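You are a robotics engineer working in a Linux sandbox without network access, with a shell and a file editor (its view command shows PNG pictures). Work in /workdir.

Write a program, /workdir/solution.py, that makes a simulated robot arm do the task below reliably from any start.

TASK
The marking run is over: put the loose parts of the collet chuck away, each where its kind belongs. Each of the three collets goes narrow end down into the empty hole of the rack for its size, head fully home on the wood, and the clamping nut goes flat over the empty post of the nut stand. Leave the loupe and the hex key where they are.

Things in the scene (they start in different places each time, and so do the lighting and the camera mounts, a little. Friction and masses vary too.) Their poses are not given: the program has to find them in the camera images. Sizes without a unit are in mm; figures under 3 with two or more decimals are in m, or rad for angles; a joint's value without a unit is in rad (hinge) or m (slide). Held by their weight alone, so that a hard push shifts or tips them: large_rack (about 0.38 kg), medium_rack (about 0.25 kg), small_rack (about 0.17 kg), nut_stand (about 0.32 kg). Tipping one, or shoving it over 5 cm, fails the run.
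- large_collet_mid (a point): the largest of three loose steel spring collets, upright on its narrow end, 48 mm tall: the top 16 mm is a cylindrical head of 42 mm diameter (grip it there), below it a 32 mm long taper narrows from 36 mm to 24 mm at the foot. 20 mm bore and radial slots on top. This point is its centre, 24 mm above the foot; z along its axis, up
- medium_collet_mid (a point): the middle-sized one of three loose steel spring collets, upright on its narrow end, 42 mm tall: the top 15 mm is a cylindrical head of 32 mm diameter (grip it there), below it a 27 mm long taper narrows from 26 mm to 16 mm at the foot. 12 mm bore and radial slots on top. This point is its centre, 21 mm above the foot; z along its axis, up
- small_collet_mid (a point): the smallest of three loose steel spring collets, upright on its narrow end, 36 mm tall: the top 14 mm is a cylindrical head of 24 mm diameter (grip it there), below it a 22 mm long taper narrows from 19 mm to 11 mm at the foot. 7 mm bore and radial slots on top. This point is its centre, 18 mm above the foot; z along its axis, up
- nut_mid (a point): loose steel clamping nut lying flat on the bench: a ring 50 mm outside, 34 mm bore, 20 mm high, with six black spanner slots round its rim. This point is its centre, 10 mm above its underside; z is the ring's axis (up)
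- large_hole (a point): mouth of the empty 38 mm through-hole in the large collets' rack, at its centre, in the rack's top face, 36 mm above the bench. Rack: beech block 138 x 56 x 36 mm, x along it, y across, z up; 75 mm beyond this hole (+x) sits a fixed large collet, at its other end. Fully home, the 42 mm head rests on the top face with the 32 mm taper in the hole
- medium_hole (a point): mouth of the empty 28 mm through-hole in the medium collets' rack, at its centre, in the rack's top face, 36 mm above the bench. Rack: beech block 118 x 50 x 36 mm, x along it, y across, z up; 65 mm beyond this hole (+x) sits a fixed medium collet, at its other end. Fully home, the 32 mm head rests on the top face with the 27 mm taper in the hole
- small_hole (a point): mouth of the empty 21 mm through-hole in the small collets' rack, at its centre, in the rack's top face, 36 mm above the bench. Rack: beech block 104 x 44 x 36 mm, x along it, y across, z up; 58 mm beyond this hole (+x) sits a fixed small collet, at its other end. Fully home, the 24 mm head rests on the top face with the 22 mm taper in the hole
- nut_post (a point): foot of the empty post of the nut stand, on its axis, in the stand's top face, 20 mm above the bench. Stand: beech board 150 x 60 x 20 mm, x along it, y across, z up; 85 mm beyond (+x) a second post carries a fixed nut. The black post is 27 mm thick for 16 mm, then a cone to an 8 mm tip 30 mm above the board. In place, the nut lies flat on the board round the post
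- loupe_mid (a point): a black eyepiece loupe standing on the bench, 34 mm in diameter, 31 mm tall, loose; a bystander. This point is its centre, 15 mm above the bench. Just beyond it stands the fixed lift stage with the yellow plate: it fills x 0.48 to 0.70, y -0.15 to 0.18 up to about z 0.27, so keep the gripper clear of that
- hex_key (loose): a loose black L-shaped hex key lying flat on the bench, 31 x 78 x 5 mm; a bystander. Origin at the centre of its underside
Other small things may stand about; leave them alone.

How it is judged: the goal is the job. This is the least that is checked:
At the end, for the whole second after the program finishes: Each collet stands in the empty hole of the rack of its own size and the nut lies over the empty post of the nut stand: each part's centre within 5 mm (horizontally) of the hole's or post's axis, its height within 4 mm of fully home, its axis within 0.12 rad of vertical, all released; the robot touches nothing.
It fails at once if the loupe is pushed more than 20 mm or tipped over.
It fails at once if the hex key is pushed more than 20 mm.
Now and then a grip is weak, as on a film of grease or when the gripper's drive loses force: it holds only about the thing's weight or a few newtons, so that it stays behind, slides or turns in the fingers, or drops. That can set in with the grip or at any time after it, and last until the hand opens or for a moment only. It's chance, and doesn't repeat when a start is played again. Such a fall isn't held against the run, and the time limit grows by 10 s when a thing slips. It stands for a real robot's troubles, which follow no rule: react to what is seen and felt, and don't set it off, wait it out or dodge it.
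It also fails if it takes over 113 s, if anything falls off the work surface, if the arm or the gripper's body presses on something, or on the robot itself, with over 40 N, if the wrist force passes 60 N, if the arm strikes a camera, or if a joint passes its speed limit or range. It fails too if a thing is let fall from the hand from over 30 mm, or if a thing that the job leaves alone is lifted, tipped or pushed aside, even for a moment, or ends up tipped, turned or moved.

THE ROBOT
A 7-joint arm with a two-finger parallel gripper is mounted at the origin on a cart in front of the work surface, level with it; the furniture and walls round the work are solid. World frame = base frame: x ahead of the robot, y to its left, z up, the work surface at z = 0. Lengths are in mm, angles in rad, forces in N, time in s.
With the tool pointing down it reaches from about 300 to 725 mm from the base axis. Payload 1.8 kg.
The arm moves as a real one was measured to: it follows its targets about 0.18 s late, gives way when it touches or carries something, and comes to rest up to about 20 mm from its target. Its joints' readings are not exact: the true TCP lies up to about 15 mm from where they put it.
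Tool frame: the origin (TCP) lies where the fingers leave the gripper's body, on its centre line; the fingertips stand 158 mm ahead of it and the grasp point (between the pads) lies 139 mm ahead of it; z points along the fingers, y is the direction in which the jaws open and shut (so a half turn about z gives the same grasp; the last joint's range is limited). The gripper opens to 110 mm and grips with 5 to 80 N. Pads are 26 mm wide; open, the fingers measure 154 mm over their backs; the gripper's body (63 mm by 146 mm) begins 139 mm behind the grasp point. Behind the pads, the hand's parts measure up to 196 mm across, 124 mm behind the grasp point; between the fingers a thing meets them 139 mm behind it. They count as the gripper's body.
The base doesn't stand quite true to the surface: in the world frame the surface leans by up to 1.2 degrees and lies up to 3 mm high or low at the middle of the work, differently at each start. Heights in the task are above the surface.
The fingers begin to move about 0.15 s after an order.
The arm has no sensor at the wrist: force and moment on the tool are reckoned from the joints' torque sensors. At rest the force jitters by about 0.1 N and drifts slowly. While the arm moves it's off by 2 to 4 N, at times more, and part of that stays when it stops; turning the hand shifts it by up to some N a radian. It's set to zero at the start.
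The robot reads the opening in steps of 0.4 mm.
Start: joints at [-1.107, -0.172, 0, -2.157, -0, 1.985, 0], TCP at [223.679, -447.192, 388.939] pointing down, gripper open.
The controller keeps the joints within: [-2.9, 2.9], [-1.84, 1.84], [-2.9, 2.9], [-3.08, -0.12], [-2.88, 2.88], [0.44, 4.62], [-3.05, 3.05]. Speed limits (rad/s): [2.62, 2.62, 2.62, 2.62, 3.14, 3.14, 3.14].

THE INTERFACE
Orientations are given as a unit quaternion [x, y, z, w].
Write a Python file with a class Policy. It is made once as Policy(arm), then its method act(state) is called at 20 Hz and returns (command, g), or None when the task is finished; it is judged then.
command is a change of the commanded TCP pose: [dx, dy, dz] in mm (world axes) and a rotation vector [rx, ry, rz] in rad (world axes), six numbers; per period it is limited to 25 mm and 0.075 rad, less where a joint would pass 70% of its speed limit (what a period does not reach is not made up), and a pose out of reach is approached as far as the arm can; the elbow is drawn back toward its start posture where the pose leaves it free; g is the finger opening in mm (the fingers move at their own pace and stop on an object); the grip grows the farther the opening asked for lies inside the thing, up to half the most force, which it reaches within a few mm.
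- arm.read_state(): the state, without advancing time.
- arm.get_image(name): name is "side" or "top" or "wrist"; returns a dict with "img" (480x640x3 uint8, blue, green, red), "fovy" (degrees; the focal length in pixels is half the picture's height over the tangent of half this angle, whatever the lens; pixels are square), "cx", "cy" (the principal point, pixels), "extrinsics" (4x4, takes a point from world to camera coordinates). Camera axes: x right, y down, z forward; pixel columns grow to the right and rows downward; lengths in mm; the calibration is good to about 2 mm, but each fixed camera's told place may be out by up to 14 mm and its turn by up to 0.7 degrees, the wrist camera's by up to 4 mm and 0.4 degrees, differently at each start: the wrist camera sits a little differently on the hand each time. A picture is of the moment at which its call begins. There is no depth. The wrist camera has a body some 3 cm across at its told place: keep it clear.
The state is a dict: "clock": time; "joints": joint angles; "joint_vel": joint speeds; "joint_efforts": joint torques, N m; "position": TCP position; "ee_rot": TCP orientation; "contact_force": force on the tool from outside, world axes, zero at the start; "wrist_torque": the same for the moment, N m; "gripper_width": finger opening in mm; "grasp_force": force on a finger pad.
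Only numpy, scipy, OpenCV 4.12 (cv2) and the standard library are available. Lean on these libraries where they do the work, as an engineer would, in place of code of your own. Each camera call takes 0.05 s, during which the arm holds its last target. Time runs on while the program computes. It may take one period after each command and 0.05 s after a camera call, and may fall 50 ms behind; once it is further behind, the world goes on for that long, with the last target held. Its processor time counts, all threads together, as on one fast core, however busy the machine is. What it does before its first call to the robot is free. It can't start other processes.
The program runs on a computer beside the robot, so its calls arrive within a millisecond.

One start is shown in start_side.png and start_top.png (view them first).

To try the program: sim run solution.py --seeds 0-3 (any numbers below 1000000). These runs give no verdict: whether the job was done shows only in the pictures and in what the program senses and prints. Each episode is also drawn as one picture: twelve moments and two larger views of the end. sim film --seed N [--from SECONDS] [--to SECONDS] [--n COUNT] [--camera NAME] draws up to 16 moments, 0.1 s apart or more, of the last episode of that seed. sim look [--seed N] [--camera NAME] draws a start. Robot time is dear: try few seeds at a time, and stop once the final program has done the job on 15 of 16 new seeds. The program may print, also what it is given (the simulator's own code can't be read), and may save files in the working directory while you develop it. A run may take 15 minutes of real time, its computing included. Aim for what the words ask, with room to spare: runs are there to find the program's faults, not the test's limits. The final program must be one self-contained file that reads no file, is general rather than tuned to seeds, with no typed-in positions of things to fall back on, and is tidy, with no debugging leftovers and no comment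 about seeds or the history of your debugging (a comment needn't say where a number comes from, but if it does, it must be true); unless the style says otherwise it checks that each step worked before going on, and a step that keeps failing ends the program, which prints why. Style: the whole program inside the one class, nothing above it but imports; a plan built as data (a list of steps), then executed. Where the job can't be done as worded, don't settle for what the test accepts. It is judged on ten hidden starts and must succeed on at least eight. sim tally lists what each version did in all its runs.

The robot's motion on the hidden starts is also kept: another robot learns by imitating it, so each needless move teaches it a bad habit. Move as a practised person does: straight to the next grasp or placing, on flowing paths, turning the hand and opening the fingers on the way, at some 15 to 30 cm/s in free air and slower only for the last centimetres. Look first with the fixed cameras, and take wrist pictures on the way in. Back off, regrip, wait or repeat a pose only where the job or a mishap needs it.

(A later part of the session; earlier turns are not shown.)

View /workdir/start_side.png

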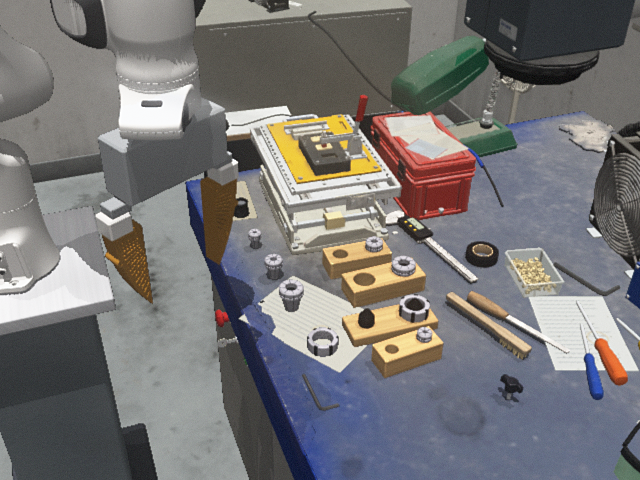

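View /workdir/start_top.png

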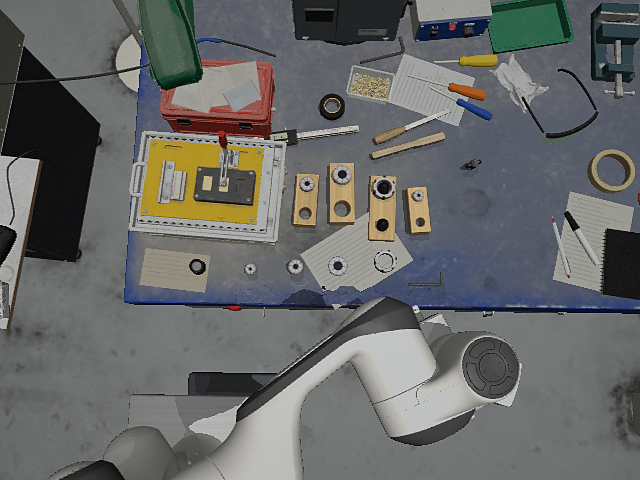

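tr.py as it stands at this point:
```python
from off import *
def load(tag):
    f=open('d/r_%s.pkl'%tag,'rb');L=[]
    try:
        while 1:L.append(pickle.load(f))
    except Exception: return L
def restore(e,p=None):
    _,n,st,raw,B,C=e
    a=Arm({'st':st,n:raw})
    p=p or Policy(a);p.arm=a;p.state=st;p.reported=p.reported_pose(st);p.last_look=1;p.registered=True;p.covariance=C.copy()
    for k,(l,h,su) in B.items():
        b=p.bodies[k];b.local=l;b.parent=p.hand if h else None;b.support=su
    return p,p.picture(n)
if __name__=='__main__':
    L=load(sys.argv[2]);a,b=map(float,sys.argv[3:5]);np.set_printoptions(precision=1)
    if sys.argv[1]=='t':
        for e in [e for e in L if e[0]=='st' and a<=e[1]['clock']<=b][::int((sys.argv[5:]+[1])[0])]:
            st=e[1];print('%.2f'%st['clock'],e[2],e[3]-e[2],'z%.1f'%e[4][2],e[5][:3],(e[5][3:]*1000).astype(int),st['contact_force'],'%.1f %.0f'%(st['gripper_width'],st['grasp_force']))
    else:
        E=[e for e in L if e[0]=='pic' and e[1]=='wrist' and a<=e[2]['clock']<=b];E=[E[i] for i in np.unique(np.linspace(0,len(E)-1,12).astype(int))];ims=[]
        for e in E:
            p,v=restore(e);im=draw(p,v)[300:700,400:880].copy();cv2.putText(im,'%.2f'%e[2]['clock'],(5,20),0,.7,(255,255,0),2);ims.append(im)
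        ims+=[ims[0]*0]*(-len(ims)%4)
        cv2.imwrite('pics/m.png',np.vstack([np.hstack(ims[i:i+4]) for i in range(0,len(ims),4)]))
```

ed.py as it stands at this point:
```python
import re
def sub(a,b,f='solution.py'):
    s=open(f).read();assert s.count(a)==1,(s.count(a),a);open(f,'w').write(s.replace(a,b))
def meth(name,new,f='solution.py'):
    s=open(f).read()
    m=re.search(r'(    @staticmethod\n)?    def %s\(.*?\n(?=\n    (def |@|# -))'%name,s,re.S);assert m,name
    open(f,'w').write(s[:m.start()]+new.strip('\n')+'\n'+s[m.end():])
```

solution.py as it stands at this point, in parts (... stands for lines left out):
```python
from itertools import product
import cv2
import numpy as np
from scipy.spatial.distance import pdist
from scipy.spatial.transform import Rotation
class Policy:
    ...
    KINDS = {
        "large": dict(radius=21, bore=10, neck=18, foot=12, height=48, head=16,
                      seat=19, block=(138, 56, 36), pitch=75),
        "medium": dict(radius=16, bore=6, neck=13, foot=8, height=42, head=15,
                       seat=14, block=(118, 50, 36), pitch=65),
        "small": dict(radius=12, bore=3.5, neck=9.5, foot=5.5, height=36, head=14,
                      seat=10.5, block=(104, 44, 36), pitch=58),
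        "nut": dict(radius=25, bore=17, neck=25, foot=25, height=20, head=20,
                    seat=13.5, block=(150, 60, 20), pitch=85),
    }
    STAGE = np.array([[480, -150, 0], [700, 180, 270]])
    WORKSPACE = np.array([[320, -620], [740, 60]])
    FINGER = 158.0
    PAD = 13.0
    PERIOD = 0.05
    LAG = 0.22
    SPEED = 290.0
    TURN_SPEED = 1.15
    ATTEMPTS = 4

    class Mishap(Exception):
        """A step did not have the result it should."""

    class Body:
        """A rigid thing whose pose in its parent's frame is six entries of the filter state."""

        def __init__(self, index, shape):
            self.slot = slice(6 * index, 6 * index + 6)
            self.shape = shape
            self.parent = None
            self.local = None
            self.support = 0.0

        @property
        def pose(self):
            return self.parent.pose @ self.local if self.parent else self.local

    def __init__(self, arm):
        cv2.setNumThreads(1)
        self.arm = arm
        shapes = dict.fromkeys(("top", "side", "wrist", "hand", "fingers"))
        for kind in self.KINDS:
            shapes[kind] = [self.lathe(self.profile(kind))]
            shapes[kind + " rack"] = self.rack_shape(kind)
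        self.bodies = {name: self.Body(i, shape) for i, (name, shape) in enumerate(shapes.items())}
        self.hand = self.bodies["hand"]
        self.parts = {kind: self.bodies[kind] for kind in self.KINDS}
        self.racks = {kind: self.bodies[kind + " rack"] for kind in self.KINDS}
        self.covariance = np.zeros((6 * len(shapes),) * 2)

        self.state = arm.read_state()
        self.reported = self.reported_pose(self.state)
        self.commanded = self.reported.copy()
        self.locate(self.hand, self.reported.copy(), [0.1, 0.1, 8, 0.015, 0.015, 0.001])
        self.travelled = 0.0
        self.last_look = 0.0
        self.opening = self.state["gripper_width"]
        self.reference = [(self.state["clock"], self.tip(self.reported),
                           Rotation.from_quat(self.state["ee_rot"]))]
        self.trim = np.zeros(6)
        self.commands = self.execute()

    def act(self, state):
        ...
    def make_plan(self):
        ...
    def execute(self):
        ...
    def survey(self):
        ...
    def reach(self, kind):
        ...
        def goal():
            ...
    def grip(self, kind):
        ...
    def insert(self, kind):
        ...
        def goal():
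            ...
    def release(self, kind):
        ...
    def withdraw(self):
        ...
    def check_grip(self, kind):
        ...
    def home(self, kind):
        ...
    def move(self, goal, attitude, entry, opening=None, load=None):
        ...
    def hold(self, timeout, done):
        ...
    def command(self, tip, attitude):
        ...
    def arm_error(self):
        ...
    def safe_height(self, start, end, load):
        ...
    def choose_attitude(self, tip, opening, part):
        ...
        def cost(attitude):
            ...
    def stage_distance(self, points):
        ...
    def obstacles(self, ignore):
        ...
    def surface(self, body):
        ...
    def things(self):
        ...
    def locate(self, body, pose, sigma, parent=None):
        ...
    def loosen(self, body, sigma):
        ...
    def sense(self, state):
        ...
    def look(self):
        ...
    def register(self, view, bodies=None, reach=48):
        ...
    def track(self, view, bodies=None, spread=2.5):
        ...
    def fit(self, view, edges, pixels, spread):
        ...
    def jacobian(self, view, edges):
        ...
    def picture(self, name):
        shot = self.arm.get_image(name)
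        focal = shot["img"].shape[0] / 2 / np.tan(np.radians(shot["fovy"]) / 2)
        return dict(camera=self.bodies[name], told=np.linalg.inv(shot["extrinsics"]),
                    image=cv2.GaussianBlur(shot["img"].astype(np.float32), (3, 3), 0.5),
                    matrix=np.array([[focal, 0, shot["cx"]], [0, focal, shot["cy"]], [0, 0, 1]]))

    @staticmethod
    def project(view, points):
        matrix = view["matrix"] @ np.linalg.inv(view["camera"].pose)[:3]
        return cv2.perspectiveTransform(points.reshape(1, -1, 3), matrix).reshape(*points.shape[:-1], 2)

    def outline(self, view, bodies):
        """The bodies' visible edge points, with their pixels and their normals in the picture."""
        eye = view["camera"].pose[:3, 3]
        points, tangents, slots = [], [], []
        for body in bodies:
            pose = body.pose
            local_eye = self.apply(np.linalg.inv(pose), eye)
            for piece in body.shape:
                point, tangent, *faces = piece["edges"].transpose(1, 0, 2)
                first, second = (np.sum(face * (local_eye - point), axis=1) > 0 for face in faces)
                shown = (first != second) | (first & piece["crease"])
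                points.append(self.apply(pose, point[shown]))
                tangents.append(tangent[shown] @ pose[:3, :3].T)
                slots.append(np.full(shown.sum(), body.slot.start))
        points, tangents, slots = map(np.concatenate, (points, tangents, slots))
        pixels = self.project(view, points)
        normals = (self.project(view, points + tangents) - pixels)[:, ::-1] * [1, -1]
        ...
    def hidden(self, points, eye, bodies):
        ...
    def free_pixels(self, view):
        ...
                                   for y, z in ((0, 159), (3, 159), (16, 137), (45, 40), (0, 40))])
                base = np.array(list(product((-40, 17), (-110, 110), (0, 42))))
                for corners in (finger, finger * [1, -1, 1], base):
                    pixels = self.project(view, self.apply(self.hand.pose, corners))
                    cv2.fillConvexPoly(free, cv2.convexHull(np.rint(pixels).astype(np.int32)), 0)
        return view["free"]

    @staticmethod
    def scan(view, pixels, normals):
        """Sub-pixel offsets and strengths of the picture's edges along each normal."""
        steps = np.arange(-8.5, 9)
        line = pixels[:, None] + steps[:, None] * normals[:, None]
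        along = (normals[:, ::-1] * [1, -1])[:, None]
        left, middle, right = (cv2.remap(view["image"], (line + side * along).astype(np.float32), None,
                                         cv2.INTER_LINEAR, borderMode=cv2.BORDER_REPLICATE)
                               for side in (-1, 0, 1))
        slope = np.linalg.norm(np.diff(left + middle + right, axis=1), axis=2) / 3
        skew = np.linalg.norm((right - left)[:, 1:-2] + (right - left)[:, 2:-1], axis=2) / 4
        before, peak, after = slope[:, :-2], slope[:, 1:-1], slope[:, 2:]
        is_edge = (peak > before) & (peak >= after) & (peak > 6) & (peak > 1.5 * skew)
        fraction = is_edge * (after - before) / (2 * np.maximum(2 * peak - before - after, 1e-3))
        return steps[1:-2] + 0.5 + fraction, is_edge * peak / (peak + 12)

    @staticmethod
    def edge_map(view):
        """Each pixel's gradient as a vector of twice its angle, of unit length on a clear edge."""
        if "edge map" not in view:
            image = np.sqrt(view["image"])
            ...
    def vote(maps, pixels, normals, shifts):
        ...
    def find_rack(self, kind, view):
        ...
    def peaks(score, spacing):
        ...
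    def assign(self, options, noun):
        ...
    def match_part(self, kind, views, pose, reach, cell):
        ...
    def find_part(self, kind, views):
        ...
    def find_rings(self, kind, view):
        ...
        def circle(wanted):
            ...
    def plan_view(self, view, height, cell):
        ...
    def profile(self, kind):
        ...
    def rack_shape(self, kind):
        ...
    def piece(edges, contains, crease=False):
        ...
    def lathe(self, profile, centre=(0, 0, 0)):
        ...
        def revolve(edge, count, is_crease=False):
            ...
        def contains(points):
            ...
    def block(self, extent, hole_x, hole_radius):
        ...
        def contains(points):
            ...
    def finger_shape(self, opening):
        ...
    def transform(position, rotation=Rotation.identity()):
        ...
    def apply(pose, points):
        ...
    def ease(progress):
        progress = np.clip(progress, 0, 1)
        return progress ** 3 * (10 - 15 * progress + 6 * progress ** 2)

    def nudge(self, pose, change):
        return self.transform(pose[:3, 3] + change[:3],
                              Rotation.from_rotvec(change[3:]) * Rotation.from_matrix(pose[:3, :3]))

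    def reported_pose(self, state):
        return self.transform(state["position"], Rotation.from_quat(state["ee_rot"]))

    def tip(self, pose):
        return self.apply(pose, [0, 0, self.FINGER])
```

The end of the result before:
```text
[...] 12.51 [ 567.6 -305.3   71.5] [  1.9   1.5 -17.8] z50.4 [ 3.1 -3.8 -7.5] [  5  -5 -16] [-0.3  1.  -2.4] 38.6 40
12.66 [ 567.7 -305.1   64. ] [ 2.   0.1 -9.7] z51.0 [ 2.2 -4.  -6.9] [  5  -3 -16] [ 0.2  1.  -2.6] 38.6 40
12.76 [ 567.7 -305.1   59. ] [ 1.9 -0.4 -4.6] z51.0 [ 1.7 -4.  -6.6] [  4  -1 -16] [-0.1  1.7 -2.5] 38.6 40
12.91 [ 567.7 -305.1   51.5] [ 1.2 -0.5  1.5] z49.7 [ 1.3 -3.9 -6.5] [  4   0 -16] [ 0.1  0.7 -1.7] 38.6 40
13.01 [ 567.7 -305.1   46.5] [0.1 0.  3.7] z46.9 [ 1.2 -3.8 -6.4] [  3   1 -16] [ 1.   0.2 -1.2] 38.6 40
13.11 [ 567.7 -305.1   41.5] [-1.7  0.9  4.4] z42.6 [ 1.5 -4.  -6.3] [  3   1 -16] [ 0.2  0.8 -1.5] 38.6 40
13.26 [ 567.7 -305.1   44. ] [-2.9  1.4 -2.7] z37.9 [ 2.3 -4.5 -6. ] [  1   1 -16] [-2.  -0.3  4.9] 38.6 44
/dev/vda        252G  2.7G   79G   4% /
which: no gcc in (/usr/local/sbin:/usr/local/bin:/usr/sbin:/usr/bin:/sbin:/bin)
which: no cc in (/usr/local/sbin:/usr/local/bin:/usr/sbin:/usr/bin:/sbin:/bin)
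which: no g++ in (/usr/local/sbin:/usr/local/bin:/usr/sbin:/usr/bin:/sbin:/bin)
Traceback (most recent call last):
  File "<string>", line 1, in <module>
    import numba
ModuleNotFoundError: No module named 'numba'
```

```bash
cd /workdir; export OPENBLAS_NUM_THREADS=1; cat > kin.py <<'E'
import numpy as np
from scipy.spatial.transform import Rotation as R
DH=[(0,333,0),(0,0,-1),(0,316,1),(82.5,0,1),(-82.5,384,-1),(0,0,1),(88,0,1)]
def fk(q,tool=np.eye(4)):
    T=np.eye(4);F=[]
    for (a,d,s),t in zip(DH,q):
        c=1-abs(s);ct,st=np.cos(t),np.sin(t)
        T=T@np.array([[ct,-st,0,a],[st*c,ct*c,-s,-s*d],[st*s,ct*s,c,c*d],[0,0,0,1]]);F.append(T)
    T=T@tool;F=np.array(F);z=F[:,:3,2]
    return T,np.vstack([np.cross(z,T[:3,3]-F[:,:3,3]).T,z.T])
def pose(st):
    T=np.eye(4);T[:3,:3]=R.from_quat(st['ee_rot']).as_matrix();T[:3,3]=st['position'];return T
def diff(A,B):return np.r_[A[:3,3]-B[:3,3],R.from_matrix(A[:3,:3]@B[:3,:3].T).as_rotvec()]
E
cat > idn.py <<'E'
from tr import *
from kin import *
from scipy.interpolate import CubicSpline
np.set_printoptions(precision=3,linewidth=200)
runs=[[(e[1],e[7]) for e in load(t) if e[0]=='st'] for t in('36ffc8','024674','b0f4e8')]
log=pickle.load(open('d/p_36ffc8.pkl','rb'))[0]
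runs.append([(st,pose(dict(position=q,ee_rot=Q))) for st,q,Q in log])
pickle.dump(runs,open('d/dyn.pkl','wb'))
for i in(0,200,350):st=runs[1][i][0];tool=np.linalg.inv(fk(st['joints'])[0])@pose(st);print(tool[:3].ravel())
for d in(0.025,.05,.075,.1):
  X=[];Y=[]
  for r in runs:
    t=np.array([s['clock'] for s,_ in r]);q=np.array([s['joints'] for s,_ in r]);v=np.array([s['joint_vel'] for s,_ in r]);a=np.gradient(v,t,axis=0)
    qt=q[0].copy();QT=[];W=np.r_[[1e-3]*3,1,1,1]
    for s,C in r:
        for k in range(4):
            T,J=fk(qt,tool);Ji=np.linalg.pinv(J*W[:,None]);qt=qt+Ji@(diff(C,T)*W)+(k<2)*.2*(np.eye(7)-Ji@(J*W[:,None]))@(q[0]-qt)
        QT.append(qt)
    QT=np.array(QT);e=np.array([np.interp(t-d,t,c) for c in QT.T]).T-q
    ok=np.array([s['contact_force'][2]<2.5 and not(s['position'][0]>490 and s['position'][2]<215) for s,_ in r])&(t>.8)
    X.append(np.hstack([v,np.tanh(v/.01),a,np.ones((len(t),1))])[ok]);Y.append(e[ok])
  X=np.vstack(X);Y=np.vstack(Y);B=np.linalg.lstsq(X,Y,rcond=None)[0];print(d,Y.std(0)*1e3,(Y-X@B).std(0)*1e3)
  if d==.05:print(B[:7].T,B[7:14].T*1e3,B[14:].T*1e3,sep='\n')
E
python3 idn.py
```

```text
[  1.    0.    0.    0.   -0.    1.   -0.   -0.   -0.    0.    1.  190.5]
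[  1.   -0.   -0.   -0.    0.    1.   -0.   -0.    0.    0.    1.  190.5]
[  1.   -0.   -0.   -0.    0.    1.   -0.   -0.    0.    0.    1.  190.5]
0.025 [121.099  70.849 112.733  89.664  22.496  50.885  65.392] [86.082 12.718 84.679 15.854 18.204 15.882 18.574]
0.05 [120.122  65.974 112.574  83.33   22.421  47.954  58.54 ] [86.006 10.829 84.91  13.999 18.287 14.936 17.206]
[[ 0.427  0.75   0.011 -0.643  0.468 -0.48  -0.025]
 [ 0.014  0.175 -0.003  0.032  0.046  0.01  -0.009]
 [-0.296 -0.718  0.143  0.614 -0.478  0.451  0.028]
 [-0.009  0.01   0.008  0.218  0.072  0.047 -0.001]
 [-0.095 -0.1    0.131  0.09  -0.051  0.077  0.019]
 [-0.025  0.046  0.037 -0.075 -0.057  0.054 -0.002]
 [ 0.02   0.095 -0.076 -0.092  0.135 -0.093  0.16 ]]
[[ 57.164   6.155 -25.445  70.188  12.984  33.417 -16.847]
 [ -0.694  14.974  -0.526  13.924   4.819   3.9     2.791]
 [-53.351  -6.012  29.056 -68.918 -13.156 -35.277  18.743]
 [  1.247   9.67   -1.256  21.785   2.804  -8.619   2.327]
 [ 10.803  -6.021  -1.444  -1.06   -2.836   3.983  -7.528]
 [  3.044   1.576  -1.779 -14.018  -3.956  25.079  -2.197]
 [  1.859   2.458   0.215  -0.252   2.751   0.262  18.4  ]]
[[  19.451   11.61    48.173  -24.9     -2.509   -7.05    24.992 -186.063]
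 [  -1.145   33.756   -0.181   -3.788   -5.839   -1.217    0.488   -4.704]
 [  -0.513  -12.111  -30.725   25.05    -1.719    7.869  -24.345  187.394]
 [   0.131    8.404    1.889   17.373   -5.095    2.972   -0.534    1.068]
 [   3.164   -0.649    0.12     0.252    9.493    1.321   -3.733  -18.119]
 [  -0.556   14.911   -2.811  -12.669   -2.941    0.101   -0.901   -4.533]
 [   6.043   -1.083   10.117    0.581    7.702   -0.865   11.169   15.944]]
0.075 [119.091  60.801 112.352  76.678  22.236  44.841  51.66 ] [85.828  9.403 84.933 12.653 18.284 14.279 16.381]
0.1 [118.172  55.808 112.306  70.227  22.191  41.914  44.957] [85.697  8.497 85.005 11.766 18.366 13.96  15.789]
```

```bash
cd /workdir; export OPENBLAS_NUM_THREADS=1; cat > idn.py <<'E'
import pickle
from kin import *
np.set_printoptions(precision=3,linewidth=200,suppress=True)
runs=pickle.load(open('d/dyn.pkl','rb'));tool=np.eye(4);tool[2,3]=190.5
D=[]
for r in runs:
    t=np.array([s['clock'] for s,_ in r]);q=np.array([s['joints'] for s,_ in r]);v=np.array([s['joint_vel'] for s,_ in r]);a=np.gradient(v,t,axis=0)
    QT=[];W=np.r_[[1e-3]*3,1,1,1]
    for s,C in r:
        qt=np.array([np.interp(s['clock']+.25,t,c) for c in q.T])
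        for k in range(3):
            T,J=fk(qt,tool);qt=qt+np.linalg.pinv(J*W[:,None])@(diff(C,T)*W)
        QT.append(qt)
    ok=np.array([s['contact_force'][2]<2.5 and not(s['position'][0]>490 and s['position'][2]<215) for s,_ in r])&(t>.8)
    D.append((t,q,v,a,np.array(QT),ok))
pickle.dump(D,open('d/dyn2.pkl','wb'))
print(D[1][1][::40])
for d in(.025,.05,.075,.1,.125,.15):
  X=[];Y=[]
  for t,q,v,a,QT,ok in D:
    e=np.mean([QT[np.maximum(np.searchsorted(t,t-d+o)-1,0)] for o in np.linspace(-.04,.04,9)],0)-q
    X.append(np.hstack([v,np.tanh(v/.01),a,np.ones((len(t),1))])[ok]);Y.append(e[ok])
  X=np.vstack(X);Y=np.vstack(Y);B=np.linalg.lstsq(X,Y,rcond=None)[0];print(d,Y.std(0)*1e3,(Y-X@B).std(0)*1e3)
  if d==.1:print(B[:7].T,B[7:14].T*1e3,B[14:].T*1e3,sep='\n')
t,q,v,a,QT,ok=D[3];np.set_printoptions(precision=1)
for i in range(110,185,3):print('%.2f'%t[i],(QT[i]-q[i])*1e3,v[i]*1e3,(q[i]-q[110])*1e3)
E
python3 idn.py
```

```text
[[-1.107 -0.161  0.    -2.156  0.     1.985  0.   ]
 [-0.858  0.33   0.108 -2.003 -0.042  2.329  0.401]
 [-0.551  0.272  0.139 -2.007 -0.05   2.286  0.861]
 [-0.456  0.359  0.081 -1.974 -0.053  2.337  0.926]
 [-0.593  0.213 -0.026 -2.254  0.005  2.467  0.696]
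 [-0.536  0.416  0.019 -1.871  0.006  2.294  0.804]
 [-0.451  0.084  0.016 -2.444  0.004  2.522  1.162]
 [-0.593  0.311 -0.085 -1.965  0.009  2.302  0.976]
 [-0.723  0.627 -0.044 -1.588  0.028  2.208  0.892]
 [-0.743  0.6   -0.025 -1.593  0.028  2.22   0.882]]
0.025 [20.975 64.229 13.208 81.528 14.152 47.259 62.254] [ 4.077 10.52   2.971 13.967  6.92  14.872 11.576]
0.05 [18.227 58.454 11.464 73.978 13.822 43.877 54.038] [ 3.548  8.796  2.664 12.444  6.852 14.211  9.95 ]
0.075 [16.053 53.747 10.081 67.931 13.565 41.093 47.61 ] [ 3.209  7.758  2.511 11.553  6.814 13.887  9.192]
0.1 [13.522 48.201  8.471 60.824 13.274 37.934 39.947] [ 3.046  7.311  2.463 11.214  6.79  13.805  8.746]
[[ 0.103 -0.012  0.009  0.012 -0.016  0.006 -0.005]
 [-0.016  0.146 -0.02   0.018 -0.041 -0.003  0.002]
 [-0.018  0.005  0.081 -0.005  0.002 -0.002  0.002]
 [-0.016  0.051 -0.016  0.12  -0.047 -0.005  0.003]
 [-0.027  0.001 -0.018 -0.005  0.033 -0.007  0.006]
 [-0.032 -0.016  0.029  0.001 -0.021  0.087  0.002]
 [-0.016  0.006  0.035 -0.004  0.061 -0.014  0.094]]
[[  3.779   0.157  -3.006   0.631  -2.025   2.055   3.762]
 [  2.591  10.627  -0.71    7.988   3.26    3.581   0.863]
 [ -0.767  -0.119   4.435  -0.555   1.947  -1.098  -1.495]
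 [  2.566   8.39   -0.328  15.813   4.724  -6.279   2.543]
 [ -5.742  -0.875   7.741  -2.214  13.073  -3.113  -2.864]
 [  3.737  -0.859  -2.874 -14.242  -5.759  21.148  -3.203]
 [ 12.393  -0.339  -7.822   0.22   -9.598   3.865  13.85 ]]
[[ 7.343  0.547  4.111 -0.632  1.328 -0.342  0.037 -4.496]
 [-1.231 17.147 -1.643 -2.027  1.323  1.591  0.438 -7.663]
 [ 4.421 -0.913  5.539  0.298 -1.963  0.021 -0.005  2.101]
 [-1.192  0.641  0.781  9.728 -2.117  5.322 -0.266 -0.668]
 [ 1.469  0.243 -3.147  0.873  6.49  -0.051 -0.134 12.245]
 [-0.339  6.098 -3.192 -3.037  2.45   0.541 -0.704 -4.137]
 [ 7.86  -1.081  8.33  -0.679 -4.072 -0.122  1.085 -5.169]]
0.125 [11.352 43.183  7.206 54.395 13.018 35.185 33.638] [ 2.982  7.219  2.485 11.109  6.778 13.847  8.663]
0.15 [ 9.026 37.493  5.911 47.143 12.748 32.216 26.962] [ 3.074  7.536  2.579 11.301  6.786 14.031  8.897]
5.94 [ 7.6 -3.2 -6.3 -1.4 -3.1 14.7 17.8] [ 28.5  -0.7 -27.1  -0.2  -1.7   0.9   0.7] [0. 0. 0. 0. 0. 0. 0.]
6.14 [ 7.7 -3.2 -6.6 -1.4 -2.3 14.5 17.2] [ 22.   -0.9 -17.7  -0.5   1.    6.2   0.3] [ 4.7  0.  -4.4 -0.   0.   0.2 -0. ]
6.29 [ 7.  -3.3 -7.3 -1.4 -1.7 14.  16.4] [ 26.8  -0.9 -22.9   0.2   0.7  -0.4   3.2] [ 8.8  0.  -7.2 -0.   0.   0.7  0.4]
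6.44 [ 6.1 -3.3 -7.1 -1.4 -1.1 13.9 15.8] [ 23.2   1.3 -24.7  -0.7   1.1  -0.3   0.4] [ 12.7  -0.  -10.6  -0.    0.    0.8   0.6]
6.59 [ 6.3  1.2 -5.1  4.7 -1.3 12.2 17.8] [ 22.3  -0.7 -21.3  -2.   -0.7  -0.3   2.1] [ 16.   -0.  -14.1  -0.    0.    0.8   0.6]
6.79 [ 6.5  1.2 -5.3  4.7 -0.6 12.  17.2] [ 19.6  -2.8 -10.   -0.2   1.    6.1   3.8] [ 19.7  -0.  -17.7  -0.    0.    1.1   0.7]
6.94 [ 5.8  1.1 -6.   4.7 -0.1 11.6 15.9] [ 25.2  -0.4 -16.1  -0.5   0.4   1.4   5.4] [ 23.2   0.  -19.8  -0.    0.    1.5   1.7]
7.09 [ 4.9  1.1 -5.9  4.7  0.4 11.5 15.2] [ 20.7  -1.7 -18.4  -0.5   0.2   0.6   0.1] [ 26.5   0.  -22.5  -0.    0.    1.6   2.1]
7.24 [ 2.9 -3.4 -5.6 -1.4  1.2 13.1 12.7] [ 15.5   1.2 -19.3   0.6  -0.9   1.4   2.9] [ 29.2  -0.  -25.4  -0.    0.    1.6   2. ]
7.44 [ 2.9 -3.4 -5.2 -1.4  1.7 13.1 12.3] [  7.8  -0.2 -16.1   0.2   1.4   2.2  -0.5] [ 31.9  -0.  -28.6  -0.    0.    1.6   2.1]
7.59 [ 3.7 -3.4 -4.7 -1.4  2.1 13.1 12.1] [  8.8   1.3 -19.2  -0.6   0.4  -1.2   1.8] [ 33.2  -0.  -31.2  -0.    0.    1.6   2.1]
7.74 [ 3.8 -3.4 -4.3 -1.4  2.4 13.1 11.8] [ 14.8   1.3 -13.3   0.2  -0.4   2.5  -0.7] [ 35.2  -0.  -33.7   0.    0.    1.6   2. ]
7.89 [ 1.8 -7.9 -4.5 -7.5  3.1 14.7  9.4] [ 16.3  -0.3 -12.2  -1.5  -0.3  -0.1   0.9] [ 37.4  -0.  -35.8  -0.    0.    1.6   2.1]
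8.09 [ 1.5 -7.9 -4.2 -7.5  3.4 14.7  9.1] [  5.6   0.1 -13.6  -0.9  -0.1  -0.2  -1.1] [ 39.8  -0.  -38.2  -0.    0.    1.6   2. ]
8.24 [ 2.3 -8.  -3.7 -7.5  3.7 14.7  8.9] [  6.5   1.8 -17.2   2.4   1.2  -2.2   1.7] [ 40.6  -0.  -40.4  -0.    0.    1.6   2.1]
8.39 [ 2.6 -8.  -3.3 -7.5  4.  14.7  8.8] [ 11.4   0.5 -11.1   0.7   0.3   1.8  -1.4] [ 42.   -0.  -42.3  -0.    0.    1.6   2. ]
8.54 [  3.7 -10.8  -1.5 -11.3   4.1  15.8  11.8] [11.2 -1.  -9.6 -0.3  2.4  1.1  2.1] [ 43.8  -0.  -43.9  -0.    0.    1.6   2.1]
8.74 [  3.6 -10.8  -2.1 -11.3   4.5  15.8  11.5] [12.6  0.2 -1.  -1.2 -0.6  1.  -0. ] [ 45.9  -0.  -45.5  -0.    0.    1.6   2.1]
8.89 [  2.5 -10.8  -3.1 -11.3   4.7  15.8  11.4] [17.4 -0.8 -5.5  1.7  0.8 -1.3 -1.6] [ 48.4   0.  -45.9  -0.    0.    1.6   2.1]
9.04 [  1.8 -10.8  -3.1 -11.3   4.9  15.8  11.2] [  9.3  -1.9 -10.9   0.2  -1.9   0.1   0.5] [ 50.4   0.  -47.1  -0.    0.    1.6   2.1]
9.19 [  3.2 -13.6  -1.2 -15.1   5.   16.8  14.3] [ 8.3 -1.1 -9.9 -0.9 -0.5 -1.3  1.3] [ 51.6   0.  -48.6  -0.    0.    1.6   2.1]
9.39 [  3.5 -13.6  -1.6 -15.1   5.2  16.8  14.1] [10.8  1.3 -0.8 -0.2  0.1 -0.6 -0.8] [ 53.1  -0.  -50.   -0.    0.    1.6   2.1]
9.54 [  2.4 -13.6  -2.6 -15.1   5.4  16.8  13.3] [16.1 -1.4 -1.9 -1.4 -1.6 -0.3  7.9] [ 55.5  -0.  -50.2  -0.    0.    1.6   2.8]
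9.69 [  1.5 -13.6  -2.8 -15.1   5.6  16.8  12.7] [ 9.9  0.4 -7.3  2.3 -0.3 -2.   0.8] [ 57.4   0.  -51.1  -0.    0.    1.6   3.2]
9.84 [ -0.4 -10.8  -3.6 -11.3   5.9  15.8   9.4] [ 5.4 -0.4 -9.  -0.2 -1.2 -1.   0.1] [ 58.4  -0.  -52.4  -0.    0.    1.6   3.2]
```

```bash
cd /workdir; export OPENBLAS_NUM_THREADS=1; cat > idn2.py <<'E'
import pickle
from kin import *
from scipy.optimize import least_squares
np.set_printoptions(precision=3,linewidth=200,suppress=True)
tool=np.eye(4);tool[2,3]=190.5;W=np.r_[[1e-3]*3,1,1,1]
def jac(q):
    T=np.eye(4);F=[]
    for (a,d,s),t in zip(DH,q):
        c=1-abs(s);ct,st=np.cos(t),np.sin(t)
        T=T@np.array([[ct,-st,0,a],[st*c,ct*c,-s,-s*d],[st*s,ct*s,c,c*d],[0,0,0,1]]);F.append(T)
    F=np.array(F);z=F[:,:3,2];o=F[:,:3,3]/1e3
    def L(p,n):j=np.cross(z,p-o).T.copy();j[:,n:]=0;return j
    Jv=L(o[6]+.1905*z[6],7)
    return np.array([j.T@j for j in(Jv,z.T,L(o[3],3),L(o[4],4),L(o[6]+.13*z[6],7))]),L(o[6]+.3485*z[6],7),z.T
x0=np.r_[np.log([40,30,50,25,35,25,10, 4,6,5,5,3,2,1, 400,15,37,2, 4,4,2, *[.2]*4,.1,.1,.1, .5,.8,.5,.8,.5,.4,.4, .02]),np.zeros(7),.5]
def unpack(x):
    e=np.exp(x[:36]);return dict(Kq=e[:7],Dq=e[7:14],kx=e[14:16],dx=e[16:18],m=e[18:21],arm=e[21:28],f=e[28:35],creep=e[35],b=x[36:43],delay=x[43]/10)
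def mats(P,G):
    return (np.diag(P['Kq'])+np.einsum('k,...kij->...ij',P['kx'],G[...,:2,:,:]),np.diag(P['Dq'])+np.einsum('k,...kij->...ij',P['dx'],G[...,:2,:,:]),np.diag(P['arm'])+np.einsum('k,...kij->...ij',P['m'],G[...,2:,:,:]))
def step(P,K,Dm,M,q,v,qt,h):
    rhs=M@v[...,None]+h*(K@(qt-q)[...,None]+P['b'][:,None]);A=M+h*Dm+h*h*K/2;w=v
    for _ in range(3):w=np.linalg.solve(A+h*np.eye(7)*(P['f']/np.hypot(w,P['creep']/10))[...,None],rhs)[...,0]
    return q+h*(v+w)/2,w
if __name__=='__main__':
    D=pickle.load(open('d/dyn2.pkl','rb'));h=.025;N=56;S=[]
    for t,q,v,a,QT,ok in D:
        js=[jac(x) for x in q];last=-9
        for i in range(len(t)):
            tt=t[i]+h*np.arange(1,N+1);j=np.searchsorted(t,tt[-1])
            if j<len(t) and ok[i:j].all() and t[i]-last>.6:
                last=t[i];k=np.searchsorted(t,tt)
                S.append((q[i],v[i],np.array([np.interp(tt,t,c) for c in q.T]).T,*[np.array([js[n][u] for n in k]) for u in range(3)],tt,t,np.vstack([np.zeros(7),np.cumsum(QT[:-1]*np.diff(t)[:,None],0)])))
    q0,v0,Q,G,Jt,Jw=[np.array([s[i] for s in S]) for i in range(6)];print(len(S))
    def res(x,show=0):
        P=unpack(x);K,Dm,M=mats(P,G);q,v=q0,v0;E=[]
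        T=np.array([np.array([(np.interp(s[6]-P['delay'],s[7],c)-np.interp(s[6]-h-P['delay'],s[7],c))/h for c in s[8].T]).T for s in S])
        for n in range(N):q,v=step(P,K[:,n],Dm[:,n],M[:,n],q,v,T[:,n],h);E.append(q-Q[:,n])
        E=np.stack(E,1)[...,None];r=np.concatenate([(Jt@E)*1e3,(Jw@E)*200],2)[:,3::4,:,0]
        if show:print('rms',r.std((0,1)))
        return np.r_[r.ravel(),(x-x0)*2]
    res(x0,1);x=least_squares(res,x0,loss='soft_l1',max_nfev=25,diff_step=1e-4).x;res(x,1);print(unpack(x));np.save('d/x.npy',x)
E
time python3 idn2.py
```

```text
68
rms [3.864 3.803 3.704 1.15  1.503 1.114]
rms [1.304 0.761 0.859 0.371 1.089 0.318]
{'Kq': array([89.754, 30.445, 62.247, 15.632, 27.681, 25.638,  9.268]), 'Dq': array([10.586,  6.114,  7.366,  3.827,  1.331,  2.027,  0.843]), 'kx': array([278.956,  17.07 ]), 'dx': array([29.458,  2.609]), 'm': array([5.54 , 0.61 , 3.348]), 'arm': array([0.649, 0.182, 0.138, 0.033, 0.058, 0.015, 0.023]), 'f': array([0.617, 0.986, 0.462, 0.605, 0.743, 0.92 , 0.473]), 'creep': np.float64(0.004937570257944629), 'b': array([ 0.528,  0.849,  0.137, -0.41 , -0.313,  0.104,  0.009]), 'delay': np.float64(0.07675796269775607)}

real	0m29.404s
user	0m27.693s
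sys	0m1.563s
```

```bash
cd /workdir; export OPENBLAS_NUM_THREADS=1; cat > e3.py <<'E'
from ed import *
sub('''    PERIOD = 0.05
    LAG = 0.22
''','''    PERIOD = 0.05
''')
sub('''    ATTEMPTS = 4
''','''    ATTEMPTS = 4

    # The arm: modified Denavit-Hartenberg table (a, d, sine of the twist), and a model of its
    # servo in SI units, fitted to its measured motion.
    LINKS = ((0, 333, 0), (0, 0, -1), (0, 316, 1), (82.5, 0, 1), (-82.5, 384, -1), (0, 0, 1), (88, 190.5, 1))
    DELAY = 0.08
    STIFFNESS = (90, 30, 62, 15.6, 28, 26, 9.3), (280, 17)
    DAMPING = (10.6, 6.1, 7.4, 3.8, 1.3, 2.0, 0.84), (29, 2.6)
    ARMATURE = (0.65, 0.18, 0.14, 0.03, 0.06, 0.015, 0.02)
    FRICTION = np.array([0.6, 1.0, 0.45, 0.6, 0.75, 0.9, 0.45])
    BIAS = np.array([0.53, 0.85, 0.14, -0.41, -0.31, 0.1, 0])
    G = [0.9, 0.03, 4, 0.3, 2, 13, 0.5]
''')
sub('''        self.reference = [(self.state["clock"], self.tip(self.reported),
                           Rotation.from_quat(self.state["ee_rot"]))]
        self.trim = np.zeros(6)
''','''        self.reference = np.array([*self.tip(self.reported), np.arctan2(*self.reported[1::-1, 0]), 0])
        self.course = [(self.state["clock"], self.reference)]
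        self.rate = np.zeros(5)
        self.trim = np.zeros(3)
''')
meth('command','''
    def command(self, reference, span):
        """The command that follows a reference posture for the next `span` seconds.

        The reference is smoothed into a course; what the soft servo would lose on that course to
        inertia, damping and friction is added beforehand, and the rest is fed back.
        """
        clock, before, rate_before = self.state["clock"], self.course[-1][1], self.rate
        after, self.reference = before, reference
        for _ in range(10):
            self.rate = self.rate + (self.G[5] * (reference - after) - 2 * self.rate) * self.G[5] * span / 10
            after = after + self.rate * span / 10
        self.course = self.course[-6:] + [(clock + span, after)]
        times, postures = zip(*self.course)
        due = np.array([np.interp(clock - self.DELAY, times, column) for column in np.transpose(postures)])
        error = self.difference(self.hand_pose(due), self.reported)
        miss = np.clip(due[:3] - self.tip(self.reported), -4, 4)
        self.trim = np.clip(self.trim + self.G[4] * span * miss / (1 + np.sum((self.rate[:3] / 80) ** 2)), -4, 4)

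        jacobian, stiffness, damping, inertia = self.servo_model()
        inverse = np.linalg.pinv(jacobian)
        pose = self.hand_pose((before + after) / 2)
        twists = np.transpose([self.difference(self.hand_pose((before + after) / 2 + step), pose) / 0.01
                               for step in 0.01 * np.eye(5)])
        metres = np.repeat([0.001, 1], 3)
        speed = inverse @ (metres * (twists @ (after - before))) / span
        acceleration = inverse @ (metres * (twists @ (self.rate - rate_before))) / span
        error[3:] *= self.G[6]
        error[:3] = miss - np.cross(error[3:], self.FINGER * pose[:3, 2])
        sliding = np.tanh((speed + self.G[2] * inverse @ (metres * error)) / self.G[1])
        torque = inertia @ acceleration + damping @ speed + self.G[0] * self.FRICTION * sliding - self.BIAS
        lead = jacobian @ np.linalg.solve(stiffness, torque) / metres
        lead[:3] += self.trim + self.G[3] * miss

        change = self.difference(self.nudge(pose, lead), self.commanded)
        change[:3] /= max(1, np.linalg.norm(change[:3]) / 24.9)
        change[3:] /= max(1, np.linalg.norm(change[3:]) / 0.074)
        self.commanded = self.nudge(self.commanded, change)
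        return change, self.opening

    def servo_model(self):
        """The TCP's Jacobian and the joint-space stiffness, damping and inertia, in SI units."""
        frames = [np.eye(4)]
        for (a, d, sine), angle in zip(self.LINKS, self.state["joints"]):
            turn = Rotation.from_euler("XZ", [sine * np.pi / 2, angle])
            frames.append(frames[-1] @ self.transform(([a, 0, 0] + turn.apply([0, 0, d])) / 1000, turn))
        axes, origins = np.array(frames)[1:, :3, 2], np.array(frames)[1:, :3, 3]
        jacobian = np.hstack([np.cross(axes, origins[6] - origins), axes]).T
        stiffness, damping = (np.diag(joint) + jacobian.T * np.repeat(tool, 3) @ jacobian
                              for joint, tool in (self.STIFFNESS, self.DAMPING))
        inertia = np.diag(self.ARMATURE)
        for mass, link, point in ((5.5, 3, origins[3]), (0.6, 4, origins[4]), (3.3, 7, origins[6] - 0.06 * axes[6])):
            levers = np.cross(axes, point - origins)[:link]
            inertia[:link, :link] += mass * levers @ levers.T
        return jacobian, stiffness, damping, inertia
''')
sub('''    def reported_pose(''','''    @staticmethod
    def difference(pose, other):
        turn = Rotation.from_matrix(pose[:3, :3] @ other[:3, :3].T)
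        return np.append(pose[:3, 3] - other[:3, 3], turn.as_rotvec())

    @staticmethod
    def attitude(yaw, lean):
        """The hand pointing down, leant about its jaw axis, then turned about the vertical."""
        return Rotation.from_euler("xyz", [np.pi, lean, yaw])

    def hand_pose(self, posture):
        """The TCP's pose for a posture: the fingertips' x, y, z, then the hand's yaw and lean."""
        attitude = self.attitude(*posture[3:])
        return self.transform(posture[:3] - attitude.apply([0, 0, self.FINGER]), attitude)

    def reported_pose(''')
E
python3 e3.py; cat > tune.py <<'E'
from idn2 import *
from solution import Policy
from multiprocessing import Pool
from scipy.optimize import differential_evolution
X=np.load('d/x.npy')
def sim(G,seed,show=0):
    rg=np.random.default_rng(seed);P=unpack(X);P['f']*=rg.uniform(.75,1.3,7);P['b']=P['b']+rg.normal(0,.15,7)*P['f'];P['Kq']*=rg.uniform(.9,1.1,7);P['delay']+=rg.uniform(-.01,.01)
    q=np.array([-0.858,0.33,0.108,-2.003,-0.042,2.329,0.401]);v=q*0;qt=q.copy();t=0;H=[(-1,qt)];C=fk(q,tool)[0]
    def st():T=fk(q,tool)[0];return dict(clock=t,joints=q,position=T[:3,3],ee_rot=R.from_matrix(T[:3,:3]).as_quat(),gripper_width=50)
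    class A:read_state=staticmethod(st)
    p=Policy(A);p.G=G;n=0;E=[];Z=[]
    for goal in([530,-486,38,-1.2,0],[450,-290,35,-1.3,0],[570,-210,39,-1.6,0],[430,-110,25,-2.9,0]):
        goal=np.array(goal);o=p.reference.copy();t0=t;dur=max(1.1,1.6*abs(goal[3]-o[3]))
        while t-t0<dur+1.9:
            n+=1;span=.1 if n%5==0 else .05;u=t+span/2-t0;r=o+(goal-o)*p.ease((u-.25)/dur)
            r[2]=o[2]+(85-o[2])*p.ease(u/.4)-np.clip((u-dur-.05)*50,0,85-goal[2])
            p.sense(st());c,_=p.command(r,span);C=p.nudge(C,c)
            for k in range(2):
                T,J=fk(qt,tool);J=J*W[:,None];Ji=np.linalg.pinv(J);qt=qt+Ji@(diff(C,T)*W)+(k==0)*.03*(np.eye(7)-Ji@J)[:,2]*-qt[2]
            H.append((t,qt));K,Dm,M=mats(P,jac(q)[0]);e=p.tip(p.reported)-goal[:3]
            if u>dur+.5:E.append(e[:2])
            if u>dur+1.55:Z.append(e[2])
            if show and n%2 and u>dur:print('%.2f'%(u-dur),e,c[:3])
            for k in range(round(span/.0125)):
                q,v=step(P,K,Dm,M,q,v,[a for b,a in H[-6:] if b<=t+.006-P['delay']][-1],.0125);t+=.0125
    E=np.linalg.norm(E,axis=1);return np.sqrt(np.mean(E**2)),E.max(),np.sqrt(np.mean(np.square(Z)))
def ev(G):return np.mean([sim(G,s) for s in range(4)],0)
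if __name__=='__main__':
    G=[0.9,0.03,4,0.3,2,13,.5]
    L=[G,[0]+G[1:]]+[G[:i]+[x]+G[i+1:] for i,xs in enumerate([(.7,1.1),(.015,.06),(2,8,14),(0,.7,1.2),(0,1,3.5),(10,17),(0,1)]) for x in xs]
    for g,r in zip(L,Pool(4).map(ev,L)):print(g,r)
E
time python3 tune.py
```

```text
[0.9, 0.03, 4, 0.3, 2, 13, 0.5] [1.174 3.47  0.935]
[0, 0.03, 4, 0.3, 2, 13, 0.5] [3.4   6.802 1.556]
[0.7, 0.03, 4, 0.3, 2, 13, 0.5] [1.741 4.803 0.895]
[1.1, 0.03, 4, 0.3, 2, 13, 0.5] [0.932 2.408 1.004]
[0.9, 0.015, 4, 0.3, 2, 13, 0.5] [1.049 3.296 0.583]
[0.9, 0.06, 4, 0.3, 2, 13, 0.5] [1.508 4.129 1.291]
[0.9, 0.03, 2, 0.3, 2, 13, 0.5] [1.23  3.467 0.942]
[0.9, 0.03, 8, 0.3, 2, 13, 0.5] [1.133 3.539 0.975]
[0.9, 0.03, 14, 0.3, 2, 13, 0.5] [1.2   3.787 0.827]
[0.9, 0.03, 4, 0, 2, 13, 0.5] [1.28  3.343 0.841]
[0.9, 0.03, 4, 0.7, 2, 13, 0.5] [1.134 3.551 0.983]
[0.9, 0.03, 4, 1.2, 2, 13, 0.5] [1.321 3.828 1.147]
[0.9, 0.03, 4, 0.3, 0, 13, 0.5] [1.403 3.174 1.779]
[0.9, 0.03, 4, 0.3, 1, 13, 0.5] [1.121 3.286 1.074]
[0.9, 0.03, 4, 0.3, 3.5, 13, 0.5] [1.275 3.71  0.832]
[0.9, 0.03, 4, 0.3, 2, 10, 0.5] [1.636 6.078 1.443]
[0.9, 0.03, 4, 0.3, 2, 17, 0.5] [0.987 3.097 0.546]
[0.9, 0.03, 4, 0.3, 2, 13, 0] [1.223 3.496 0.931]
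[0.9, 0.03, 4, 0.3, 2, 13, 1] [1.183 3.473 1.023]

real	0m18.232s
user	1m0.288s
sys	0m0.142s
```

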